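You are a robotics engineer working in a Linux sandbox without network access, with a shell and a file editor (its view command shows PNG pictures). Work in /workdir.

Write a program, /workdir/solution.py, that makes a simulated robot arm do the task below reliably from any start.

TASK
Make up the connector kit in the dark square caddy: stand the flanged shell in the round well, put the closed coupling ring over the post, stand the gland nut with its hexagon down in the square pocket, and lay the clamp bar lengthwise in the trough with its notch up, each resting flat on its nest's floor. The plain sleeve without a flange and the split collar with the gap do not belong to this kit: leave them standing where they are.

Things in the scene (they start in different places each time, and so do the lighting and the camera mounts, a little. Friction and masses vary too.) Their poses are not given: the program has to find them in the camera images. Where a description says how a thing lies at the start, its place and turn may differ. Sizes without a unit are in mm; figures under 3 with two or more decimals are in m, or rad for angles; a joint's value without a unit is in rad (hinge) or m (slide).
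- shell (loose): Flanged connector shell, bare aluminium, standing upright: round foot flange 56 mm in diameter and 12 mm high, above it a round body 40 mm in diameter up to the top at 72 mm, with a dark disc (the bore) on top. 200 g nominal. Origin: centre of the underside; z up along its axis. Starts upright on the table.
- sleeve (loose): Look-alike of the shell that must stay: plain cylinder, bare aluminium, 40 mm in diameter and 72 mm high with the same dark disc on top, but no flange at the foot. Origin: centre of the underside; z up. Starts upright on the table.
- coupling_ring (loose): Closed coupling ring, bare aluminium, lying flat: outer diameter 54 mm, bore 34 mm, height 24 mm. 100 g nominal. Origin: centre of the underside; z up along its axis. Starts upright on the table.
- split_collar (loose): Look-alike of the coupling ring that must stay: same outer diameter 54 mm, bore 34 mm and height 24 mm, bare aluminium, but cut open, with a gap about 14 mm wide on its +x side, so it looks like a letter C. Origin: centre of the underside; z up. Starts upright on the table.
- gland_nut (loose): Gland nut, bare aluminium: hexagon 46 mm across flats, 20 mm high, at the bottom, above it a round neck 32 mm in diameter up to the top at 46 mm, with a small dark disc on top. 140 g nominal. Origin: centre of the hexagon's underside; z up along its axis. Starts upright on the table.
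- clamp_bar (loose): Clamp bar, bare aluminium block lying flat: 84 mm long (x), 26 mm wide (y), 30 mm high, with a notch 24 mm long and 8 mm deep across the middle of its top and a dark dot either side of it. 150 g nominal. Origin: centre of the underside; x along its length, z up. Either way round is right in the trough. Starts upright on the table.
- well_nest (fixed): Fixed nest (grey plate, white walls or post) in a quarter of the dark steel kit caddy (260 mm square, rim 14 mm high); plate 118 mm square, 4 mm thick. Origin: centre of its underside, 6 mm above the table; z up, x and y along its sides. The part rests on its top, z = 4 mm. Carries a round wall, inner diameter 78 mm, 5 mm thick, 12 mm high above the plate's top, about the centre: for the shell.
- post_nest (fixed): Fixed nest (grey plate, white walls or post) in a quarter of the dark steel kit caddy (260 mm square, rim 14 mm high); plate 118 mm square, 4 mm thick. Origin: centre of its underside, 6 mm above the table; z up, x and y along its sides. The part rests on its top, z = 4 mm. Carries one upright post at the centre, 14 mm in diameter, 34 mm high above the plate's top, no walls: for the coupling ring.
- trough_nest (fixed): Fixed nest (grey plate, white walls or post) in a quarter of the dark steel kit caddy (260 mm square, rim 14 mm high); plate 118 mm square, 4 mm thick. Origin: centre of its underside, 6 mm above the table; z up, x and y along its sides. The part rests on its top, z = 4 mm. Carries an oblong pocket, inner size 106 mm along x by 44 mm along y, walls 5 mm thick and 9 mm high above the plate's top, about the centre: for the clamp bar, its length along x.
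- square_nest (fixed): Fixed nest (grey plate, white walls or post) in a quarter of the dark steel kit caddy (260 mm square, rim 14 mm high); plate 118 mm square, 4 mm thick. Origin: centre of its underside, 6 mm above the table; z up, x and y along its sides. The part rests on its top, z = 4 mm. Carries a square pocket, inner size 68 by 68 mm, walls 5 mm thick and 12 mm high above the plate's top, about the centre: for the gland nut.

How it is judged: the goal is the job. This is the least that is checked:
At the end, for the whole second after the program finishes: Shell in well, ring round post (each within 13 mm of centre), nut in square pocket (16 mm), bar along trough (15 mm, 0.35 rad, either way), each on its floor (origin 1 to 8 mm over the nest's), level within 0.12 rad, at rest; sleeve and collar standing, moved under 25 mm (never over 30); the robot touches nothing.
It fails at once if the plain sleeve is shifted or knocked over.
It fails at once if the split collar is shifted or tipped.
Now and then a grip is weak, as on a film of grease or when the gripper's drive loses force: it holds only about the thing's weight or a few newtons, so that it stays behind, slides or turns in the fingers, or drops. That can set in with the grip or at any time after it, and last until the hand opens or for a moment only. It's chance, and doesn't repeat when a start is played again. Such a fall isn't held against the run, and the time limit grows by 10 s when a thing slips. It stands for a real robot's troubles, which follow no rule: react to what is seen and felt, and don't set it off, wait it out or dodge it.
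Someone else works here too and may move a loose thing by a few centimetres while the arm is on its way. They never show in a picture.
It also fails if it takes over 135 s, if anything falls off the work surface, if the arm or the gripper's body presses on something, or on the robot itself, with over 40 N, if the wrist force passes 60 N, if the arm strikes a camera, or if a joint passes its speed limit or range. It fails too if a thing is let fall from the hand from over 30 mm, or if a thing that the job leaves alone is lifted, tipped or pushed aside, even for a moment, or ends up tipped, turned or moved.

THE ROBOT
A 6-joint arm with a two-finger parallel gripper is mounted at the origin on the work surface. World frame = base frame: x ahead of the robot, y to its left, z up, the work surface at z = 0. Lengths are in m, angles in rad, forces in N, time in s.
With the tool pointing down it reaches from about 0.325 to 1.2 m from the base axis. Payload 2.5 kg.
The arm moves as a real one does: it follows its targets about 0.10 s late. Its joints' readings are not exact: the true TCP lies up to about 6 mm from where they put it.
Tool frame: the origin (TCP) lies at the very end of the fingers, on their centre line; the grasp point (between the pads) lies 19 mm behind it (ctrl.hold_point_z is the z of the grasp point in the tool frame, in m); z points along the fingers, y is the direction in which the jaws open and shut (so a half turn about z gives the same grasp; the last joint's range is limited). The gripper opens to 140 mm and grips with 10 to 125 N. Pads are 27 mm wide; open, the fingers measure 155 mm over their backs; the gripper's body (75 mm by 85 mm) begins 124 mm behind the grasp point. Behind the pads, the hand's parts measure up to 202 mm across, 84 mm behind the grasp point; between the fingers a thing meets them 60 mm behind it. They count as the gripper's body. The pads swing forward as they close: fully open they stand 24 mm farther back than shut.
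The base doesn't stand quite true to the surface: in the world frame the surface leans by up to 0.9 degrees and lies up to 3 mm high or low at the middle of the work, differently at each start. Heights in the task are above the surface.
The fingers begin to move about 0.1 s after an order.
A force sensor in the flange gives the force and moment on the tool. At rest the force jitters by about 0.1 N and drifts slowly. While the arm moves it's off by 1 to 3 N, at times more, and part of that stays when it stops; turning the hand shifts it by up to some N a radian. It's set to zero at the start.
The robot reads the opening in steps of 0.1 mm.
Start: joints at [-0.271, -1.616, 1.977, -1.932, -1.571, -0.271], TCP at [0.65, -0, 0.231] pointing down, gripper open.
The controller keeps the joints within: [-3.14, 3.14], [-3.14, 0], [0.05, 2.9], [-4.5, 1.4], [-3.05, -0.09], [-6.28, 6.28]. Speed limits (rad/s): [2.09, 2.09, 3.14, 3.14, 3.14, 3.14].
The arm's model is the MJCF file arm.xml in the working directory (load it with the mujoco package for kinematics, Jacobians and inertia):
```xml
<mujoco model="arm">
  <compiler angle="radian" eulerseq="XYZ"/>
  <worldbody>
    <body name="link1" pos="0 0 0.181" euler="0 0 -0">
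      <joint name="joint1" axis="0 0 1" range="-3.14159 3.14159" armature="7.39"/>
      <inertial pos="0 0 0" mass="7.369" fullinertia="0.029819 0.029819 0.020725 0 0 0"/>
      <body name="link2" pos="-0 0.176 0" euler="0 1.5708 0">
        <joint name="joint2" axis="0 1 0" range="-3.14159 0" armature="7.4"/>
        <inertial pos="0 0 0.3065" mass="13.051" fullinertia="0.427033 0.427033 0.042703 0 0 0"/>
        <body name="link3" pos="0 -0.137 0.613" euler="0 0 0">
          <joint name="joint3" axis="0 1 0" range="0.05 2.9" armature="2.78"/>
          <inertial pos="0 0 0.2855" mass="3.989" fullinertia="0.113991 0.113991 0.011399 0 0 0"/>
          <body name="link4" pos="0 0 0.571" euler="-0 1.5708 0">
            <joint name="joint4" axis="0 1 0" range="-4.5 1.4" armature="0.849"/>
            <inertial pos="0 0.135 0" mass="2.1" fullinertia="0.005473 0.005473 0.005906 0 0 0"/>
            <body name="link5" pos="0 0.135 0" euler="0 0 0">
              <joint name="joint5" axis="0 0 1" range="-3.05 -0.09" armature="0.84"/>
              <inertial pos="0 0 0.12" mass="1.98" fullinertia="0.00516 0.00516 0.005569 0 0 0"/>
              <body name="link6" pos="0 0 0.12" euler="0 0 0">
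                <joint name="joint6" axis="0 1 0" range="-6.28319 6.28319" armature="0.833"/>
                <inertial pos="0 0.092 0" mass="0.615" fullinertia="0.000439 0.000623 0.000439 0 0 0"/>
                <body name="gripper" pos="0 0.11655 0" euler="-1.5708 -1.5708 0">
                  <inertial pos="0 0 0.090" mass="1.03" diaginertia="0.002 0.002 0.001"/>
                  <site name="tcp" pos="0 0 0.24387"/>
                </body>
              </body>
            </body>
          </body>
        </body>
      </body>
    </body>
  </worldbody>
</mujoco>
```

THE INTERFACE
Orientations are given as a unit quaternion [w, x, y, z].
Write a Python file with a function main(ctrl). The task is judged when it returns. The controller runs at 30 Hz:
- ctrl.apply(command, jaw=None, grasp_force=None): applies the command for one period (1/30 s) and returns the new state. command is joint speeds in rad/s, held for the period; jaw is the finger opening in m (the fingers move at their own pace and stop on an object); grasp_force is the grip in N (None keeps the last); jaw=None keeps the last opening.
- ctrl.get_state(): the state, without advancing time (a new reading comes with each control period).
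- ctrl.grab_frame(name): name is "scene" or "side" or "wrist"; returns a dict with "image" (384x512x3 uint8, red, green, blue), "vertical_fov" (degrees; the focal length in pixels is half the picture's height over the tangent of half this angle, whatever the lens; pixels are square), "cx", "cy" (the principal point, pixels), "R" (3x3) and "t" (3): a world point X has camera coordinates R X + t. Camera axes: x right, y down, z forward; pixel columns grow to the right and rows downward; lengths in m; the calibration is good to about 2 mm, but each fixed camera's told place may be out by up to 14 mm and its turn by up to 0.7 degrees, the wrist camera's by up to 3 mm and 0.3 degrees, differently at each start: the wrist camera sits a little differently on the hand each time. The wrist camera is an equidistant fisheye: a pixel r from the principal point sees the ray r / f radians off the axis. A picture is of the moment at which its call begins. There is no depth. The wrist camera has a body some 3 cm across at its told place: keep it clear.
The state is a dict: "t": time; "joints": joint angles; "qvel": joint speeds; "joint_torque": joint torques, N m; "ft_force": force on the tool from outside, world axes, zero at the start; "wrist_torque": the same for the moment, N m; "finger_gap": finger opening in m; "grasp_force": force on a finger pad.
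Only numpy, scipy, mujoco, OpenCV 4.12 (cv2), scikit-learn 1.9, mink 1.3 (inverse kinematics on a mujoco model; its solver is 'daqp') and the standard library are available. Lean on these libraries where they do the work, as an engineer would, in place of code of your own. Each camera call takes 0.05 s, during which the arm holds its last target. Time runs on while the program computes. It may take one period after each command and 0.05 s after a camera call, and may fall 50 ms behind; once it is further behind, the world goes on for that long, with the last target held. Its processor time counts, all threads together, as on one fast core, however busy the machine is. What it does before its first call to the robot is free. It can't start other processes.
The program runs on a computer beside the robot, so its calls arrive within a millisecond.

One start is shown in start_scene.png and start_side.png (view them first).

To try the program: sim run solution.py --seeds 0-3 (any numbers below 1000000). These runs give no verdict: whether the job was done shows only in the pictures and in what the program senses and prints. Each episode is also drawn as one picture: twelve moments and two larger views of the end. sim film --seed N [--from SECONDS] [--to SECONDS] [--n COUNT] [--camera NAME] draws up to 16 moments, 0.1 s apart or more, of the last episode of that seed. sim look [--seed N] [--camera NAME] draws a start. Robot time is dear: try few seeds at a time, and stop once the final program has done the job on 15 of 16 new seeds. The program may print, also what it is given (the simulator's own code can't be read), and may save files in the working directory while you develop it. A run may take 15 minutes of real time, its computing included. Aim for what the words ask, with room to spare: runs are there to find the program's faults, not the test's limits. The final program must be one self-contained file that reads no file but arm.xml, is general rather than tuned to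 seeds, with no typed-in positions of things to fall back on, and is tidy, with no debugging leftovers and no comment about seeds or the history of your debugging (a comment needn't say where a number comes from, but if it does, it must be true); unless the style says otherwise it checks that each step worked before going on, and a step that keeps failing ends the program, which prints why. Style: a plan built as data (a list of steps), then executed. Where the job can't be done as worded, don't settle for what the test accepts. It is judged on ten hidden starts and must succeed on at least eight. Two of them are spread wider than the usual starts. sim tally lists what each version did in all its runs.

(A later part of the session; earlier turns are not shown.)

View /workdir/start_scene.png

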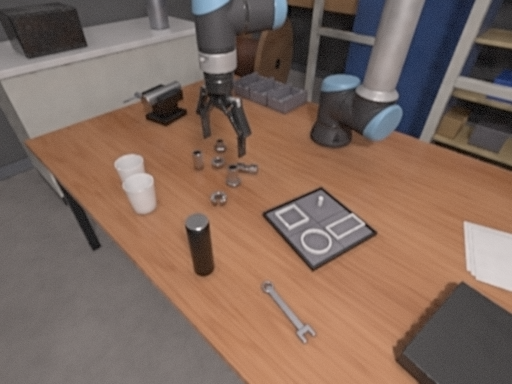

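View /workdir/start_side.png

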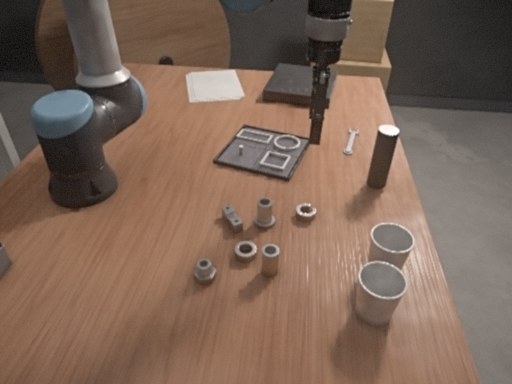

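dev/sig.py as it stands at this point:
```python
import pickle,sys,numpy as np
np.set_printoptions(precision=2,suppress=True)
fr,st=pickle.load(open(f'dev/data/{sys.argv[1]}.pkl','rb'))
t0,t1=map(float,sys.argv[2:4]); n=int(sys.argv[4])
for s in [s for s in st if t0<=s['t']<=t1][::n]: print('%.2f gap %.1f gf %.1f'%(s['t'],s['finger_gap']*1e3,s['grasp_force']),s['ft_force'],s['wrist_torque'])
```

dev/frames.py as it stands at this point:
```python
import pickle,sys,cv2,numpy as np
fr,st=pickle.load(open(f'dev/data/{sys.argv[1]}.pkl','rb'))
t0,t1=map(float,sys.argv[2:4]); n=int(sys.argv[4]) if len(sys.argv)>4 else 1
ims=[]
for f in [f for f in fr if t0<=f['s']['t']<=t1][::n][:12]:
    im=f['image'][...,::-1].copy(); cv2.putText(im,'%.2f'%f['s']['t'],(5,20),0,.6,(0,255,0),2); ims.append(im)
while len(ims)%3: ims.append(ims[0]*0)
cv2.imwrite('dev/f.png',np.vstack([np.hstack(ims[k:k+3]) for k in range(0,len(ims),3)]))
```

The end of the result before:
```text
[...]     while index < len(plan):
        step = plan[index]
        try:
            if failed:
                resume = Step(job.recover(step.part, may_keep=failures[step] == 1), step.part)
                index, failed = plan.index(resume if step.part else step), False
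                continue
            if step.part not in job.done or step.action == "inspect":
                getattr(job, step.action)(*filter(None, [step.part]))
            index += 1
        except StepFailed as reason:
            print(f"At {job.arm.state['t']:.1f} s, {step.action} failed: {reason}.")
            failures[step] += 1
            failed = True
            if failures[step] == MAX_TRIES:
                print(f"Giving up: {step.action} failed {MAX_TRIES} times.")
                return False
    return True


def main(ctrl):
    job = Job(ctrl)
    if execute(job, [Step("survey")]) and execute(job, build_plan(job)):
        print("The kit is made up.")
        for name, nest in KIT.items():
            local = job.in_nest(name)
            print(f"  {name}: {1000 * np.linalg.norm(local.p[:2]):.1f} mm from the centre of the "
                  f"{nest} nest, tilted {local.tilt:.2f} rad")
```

```bash
cd /workdir; cp dev/data/bb199.pkl dev/data/dropH.pkl; sed -n '/^seed 8: ran/,/At 72.7/p' dev/out.txt | tail -n +15| cut -c1-150; python dev/sig.py dropH 32.6 33.6 2;  python dev/sig.py dropH 52.5 54.3 2; python dev/sig.py d1d06 25.1 26.8 1; python dev/frames.py dropH 28 71
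```

View /workdir/pics/film_25_8.png

```text
    DBG held bar 24.4 [ 0.18  -0.114 13.248] [ 0.007 -0.    -1.   ] 0.82 0.024890000000000002
    INJECT bar 26.17 0.046
    At 26.8 s, carry failed: the part slipped out of the fingers.
    DBG locate bar 28.8 [ 26.377 -66.847   0.014] 0.47
    DBG fallen [0.586 0.368 0.026] [-0.16   0.925  0.345] 0.8618582399505584
    DBG grip bar 3.21 [ 0.584  0.379  0.025 -1.399 -0.609] 0.10800000000000001
    At 33.5 s, stand_up failed: the hand met something.
    DBG locate bar 34.6 [ 28.644 -60.952 -25.593] 0.5
    DBG fallen [0.582 0.399 0.038] [ 0.153 -0.906 -0.394] 0.8184863944217781
    DBG grip bar 6.59 [ 0.583  0.392  0.032 -1.401  0.988] 0.10800000000000001
    DBG near [ 2.097 -2.733  0.179] 0.72
    DBG near [-0.021  1.752 -0.171] 0.71
    DBG grip bar 0.52 [0.344 0.248 0.013 0.155 0.   ] 0.05
    At 54.1 s, stand_up failed: the hand met something.
    DBG grip bar 0.13 [0.344 0.248 0.013 0.155 0.   ] 0.05
    DBG locate bar 55.1 [-0.754 -0.655  0.294] 0.5
    DBG fallen [0.34  0.265 0.022] [ 0.141 -0.919 -0.369] 0.7075612040987432
    DBG grip bar 8.59 [ 0.341  0.258  0.013 -1.397  0.974] 0.10800000000000001
    DBG near [ 1.951 -2.38   0.188] 0.44
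    DBG near [  1.658 -21.557  -0.046] 0.49
    At 65.7 s, stand_up failed: there is nowhere to stand the bar.
    DBG rival 0.45 0.7 [-11.895   2.149  23.155]
    DBG held bar 65.7 [-9.727  2.149  7.322] [ 1.    -0.022  0.003] 0.7 0.083054
    DBG locate bar 70.6 [  3.251 -16.903 -20.978] 0.48
    DBG fallen [0.342 0.25  0.003] [ 0.01  -0.036  0.999] 0.5039569051000239
    At 72.7 s, locate failed: the bar was not found.
32.62 gap 107.9 gf 0.0 [-1.98  3.29 -1.19] [ 0.11  0.5  -0.01]
32.68 gap 107.9 gf 0.0 [-1.83  2.96  0.63] [ 0.2   0.56 -0.01]
32.75 gap 107.9 gf 0.0 [-2.8   0.38 -0.14] [ 0.31  0.63 -0.  ]
32.82 gap 107.9 gf 0.0 [-3.28  1.51 -1.32] [0.42 0.66 0.  ]
32.88 gap 107.9 gf 0.0 [-2.29  2.26 -0.3 ] [ 0.54  0.69 -0.01]
32.95 gap 107.9 gf 0.0 [-3.15  3.25 -1.7 ] [0.7  0.69 0.01]
33.02 gap 107.9 gf 0.0 [-2.84  5.13 -0.67] [0.82 0.69 0.01]
33.08 gap 107.9 gf 0.0 [-2.7   6.9  -1.35] [0.97 0.62 0.03]
33.15 gap 107.9 gf 0.0 [-1.85  8.05 -1.82] [1.12 0.54 0.05]
33.22 gap 107.9 gf 0.0 [-1.85  7.54 -1.93] [1.25 0.45 0.09]
33.28 gap 107.9 gf 0.0 [-2.29  8.58 -2.91] [1.34 0.3  0.12]
33.35 gap 107.9 gf 0.0 [ 1.54  9.94 -3.44] [ 1.61 -0.11  0.4 ]
33.42 gap 107.9 gf 0.0 [-3.24  7.29 -1.89] [1.24 0.45 0.02]
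33.48 gap 107.9 gf 0.0 [-2.63  7.7  -2.  ] [1.23 0.47 0.03]
33.55 gap 107.9 gf 0.0 [-2.56  7.48 -1.94] [1.25 0.4  0.06]
52.51 gap 100.0 gf 0.0 [-2.11  6.49 -2.31] [ 1.56  0.75 -0.09]
52.58 gap 100.0 gf 0.0 [-2.67  6.97 -2.75] [ 1.56  0.82 -0.03]
52.64 gap 100.0 gf 0.0 [-2.71  6.45 -3.12] [1.53 0.83 0.04]
52.71 gap 100.0 gf 0.0 [-2.34  6.37 -3.65] [1.45 0.87 0.03]
52.77 gap 100.0 gf 0.0 [-1.11  7.6  -1.6 ] [1.38 0.91 0.02]
52.84 gap 100.0 gf 0.0 [-2.42  6.72 -2.6 ] [1.28 0.93 0.02]
52.91 gap 100.0 gf 0.0 [-2.36  5.26 -2.83] [1.18 0.96 0.02]
52.98 gap 100.0 gf 0.0 [-1.61  4.24 -2.13] [1.08 0.97 0.02]
53.04 gap 100.0 gf 0.0 [-2.46  4.91 -1.51] [0.99 0.99 0.01]
53.11 gap 100.0 gf 0.0 [-2.43  3.83 -1.93] [0.89 0.98 0.  ]
53.17 gap 100.0 gf 0.0 [-1.98  3.34 -2.54] [ 0.8   0.97 -0.01]
53.24 gap 100.0 gf 0.0 [-2.42  3.5  -2.47] [ 0.72  0.97 -0.  ]
53.31 gap 100.0 gf 0.0 [-2.61  3.78 -2.53] [0.64 0.95 0.  ]
53.38 gap 100.0 gf 0.0 [-2.45  3.13 -1.04] [0.55 0.91 0.  ]
53.44 gap 100.0 gf 0.0 [-1.23  2.97 -0.18] [ 0.48  0.88 -0.01]
53.51 gap 100.0 gf 0.0 [-2.41  3.26 -0.59] [ 0.41  0.84 -0.01]
53.58 gap 100.0 gf 0.0 [-2.91  2.67 -0.66] [ 0.34  0.8  -0.01]
53.64 gap 100.0 gf 0.0 [-2.92  2.57 -0.79] [ 0.27  0.74 -0.01]
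53.71 gap 100.0 gf 0.0 [-1.83  1.99 -1.36] [ 0.21  0.69 -0.01]
53.77 gap 100.0 gf 0.0 [-0.95  0.31 -1.74] [ 0.15  0.63 -0.02]
53.84 gap 100.0 gf 0.0 [-0.98  0.69 -1.36] [ 0.16  0.72 -0.03]
53.91 gap 100.0 gf 0.0 [-2.36 -0.89 -0.09] [ 0.02  0.53 -0.02]
53.98 gap 100.0 gf 0.0 [ 2.6  -1.35 -1.21] [-0.14  0.14  0.01]
54.04 gap 100.0 gf 0.0 [ 3.37 -0.37  0.69] [-0.07 -0.24  0.02]
54.11 gap 100.0 gf 0.0 [-0.77  0.87 -1.9 ] [ 0.06  0.56 -0.01]
54.17 gap 100.0 gf 0.0 [-0.6   0.38 -0.45] [ 0.06  0.45 -0.01]
54.24 gap 100.0 gf 0.0 [ 0.04  0.69 -0.28] [0.04 0.38 0.01]
25.12 gap 24.9 gf 18.7 [ 1.44  0.57 -0.74] [ 0.02  0.03 -0.01]
25.16 gap 24.9 gf 18.7 [-0.29  0.64 -0.9 ] [ 0.01  0.01 -0.  ]
25.19 gap 24.9 gf 18.7 [ 0.45 -0.73 -0.29] [ 0.01  0.02 -0.  ]
25.23 gap 24.9 gf 18.7 [-0.26 -0.61 -1.85] [0.01 0.02 0.01]
25.26 gap 24.9 gf 18.7 [ 0.39  0.47 -2.1 ] [0.01 0.02 0.  ]
25.29 gap 24.9 gf 18.7 [ 1.17  0.82 -1.09] [ 0.01  0.02 -0.02]
25.32 gap 24.9 gf 18.7 [ 0.51  1.08 -2.5 ] [ 0.01  0.02 -0.02]
25.36 gap 28.7 gf 0.0 [ 0.27  0.5  -0.89] [ 0.02  0.   -0.02]
25.39 gap 29.3 gf 0.0 [ 0.34 -0.2  -0.63] [ 0.01  0.01 -0.01]
25.43 gap 29.3 gf 0.0 [ 0.48 -0.81  0.59] [-0.04  0.01 -0.  ]
25.46 gap 29.3 gf 0.1 [ 1.2  -0.88 -0.04] [-0.12 -0.02 -0.  ]
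25.49 gap 29.3 gf 0.2 [ 0.65 -1.45  0.44] [-0.16  0.11 -0.  ]
25.52 gap 29.3 gf 0.1 [ 0.11 -1.97  0.38] [-0.08  0.08  0.  ]
25.56 gap 29.3 gf 0.1 [-0.38 -0.97 -1.16] [-0.1   0.05 -0.01]
25.59 gap 23.8 gf 15.2 [-13.59 -21.73  27.53] [-7.6   5.07  0.05]
25.62 gap 20.7 gf 34.9 [-13.53 -29.1   52.68] [-11.75   4.97   0.27]
25.66 gap 18.3 gf 33.2 [-17.03 -16.42  58.06] [-7.45  6.33  0.16]
25.69 gap 15.1 gf 29.9 [-17.84 -17.45  47.34] [-6.74  6.99  0.23]
25.73 gap 13.9 gf 27.6 [-17.07 -15.28  44.48] [-5.89  6.77  0.27]
25.76 gap 13.1 gf 27.0 [-17.61 -15.14  43.45] [-5.72  6.75  0.29]
25.79 gap 12.7 gf 26.6 [-17.43 -14.28  42.51] [-5.6   6.68  0.3 ]
25.82 gap 12.6 gf 26.6 [-17.21 -14.76  42.61] [-5.59  6.71  0.31]
25.86 gap 12.4 gf 26.9 [-17.65 -14.31  43.64] [-5.72  6.82  0.29]
25.89 gap 12.4 gf 27.7 [-18.54 -15.37  45.67] [-6.1   7.11  0.27]
25.93 gap 12.4 gf 28.4 [-19.34 -15.89  48.47] [-6.35  7.36  0.27]
25.96 gap 12.4 gf 29.1 [-19.87 -16.08  50.81] [-6.53  7.47  0.28]
25.99 gap 12.3 gf 26.2 [-18.53 -13.14  40.94] [-5.46  7.14  0.27]
26.02 gap 11.7 gf 24.8 [-17.59 -12.79  33.69] [-5.22  6.82  0.25]
26.06 gap 11.1 gf 24.4 [-17.32 -12.61  31.92] [-5.08  6.62  0.25]
26.09 gap 10.7 gf 24.6 [-16.98 -12.82  32.31] [-5.2   6.59  0.24]
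26.12 gap 10.6 gf 24.4 [-16.94 -12.58  31.5 ] [-5.07  6.51  0.24]
26.16 gap 10.2 gf 24.4 [-16.16 -12.41  30.66] [-5.17  6.33  0.24]
26.19 gap 9.6 gf 24.6 [-16.14 -12.44  30.19] [-5.08  6.33  0.26]
26.23 gap 9.2 gf 24.3 [-15.92 -12.27  29.44] [-4.94  6.22  0.26]
26.26 gap 15.2 gf 2.4 [0.46 1.36 2.89] [-0.3   0.08  0.02]
26.29 gap 23.2 gf 0.1 [ 0.51  0.69 -0.05] [ 0.    0.05 -0.03]
26.32 gap 28.0 gf 0.2 [ 0.44  0.4  -0.14] [-0.11  0.05 -0.01]
26.36 gap 28.6 gf 0.2 [-0.06  0.08 -0.01] [-0.12  0.07 -0.01]
26.39 gap 28.6 gf 0.2 [0.24 0.33 0.07] [-0.13  0.07 -0.02]
26.43 gap 28.6 gf 0.2 [-0.01  0.35  0.06] [-0.15  0.07 -0.02]
26.46 gap 28.6 gf 0.2 [0.32 0.22 0.23] [-0.15  0.07 -0.03]
26.49 gap 28.6 gf 0.2 [0.61 0.27 0.11] [-0.15  0.06 -0.03]
26.52 gap 28.6 gf 0.2 [ 0.42  0.44 -0.05] [-0.14  0.06 -0.02]
26.56 gap 28.6 gf 0.2 [ 0.66  0.2  -0.22] [-0.13  0.06 -0.02]
26.59 gap 28.6 gf 0.2 [ 0.58  0.51 -0.82] [-0.1   0.07 -0.02]
26.62 gap 28.6 gf 0.2 [-0.02  0.05 -0.43] [-0.09  0.09 -0.03]
26.66 gap 28.6 gf 0.0 [ 0.2   0.58 -0.42] [ 0.02  0.01 -0.01]
26.69 gap 28.6 gf 0.3 [ 0.12  0.23 -0.91] [-0.09  0.2  -0.04]
26.73 gap 28.6 gf 0.0 [ 0.3   0.25 -0.21] [ 0.01  0.01 -0.02]
26.76 gap 28.6 gf 0.0 [0.29 0.42 0.14] [ 0.01  0.02 -0.02]
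26.79 gap 28.6 gf 0.0 [ 0.27  0.21 -0.14] [ 0.01  0.01 -0.02]
```

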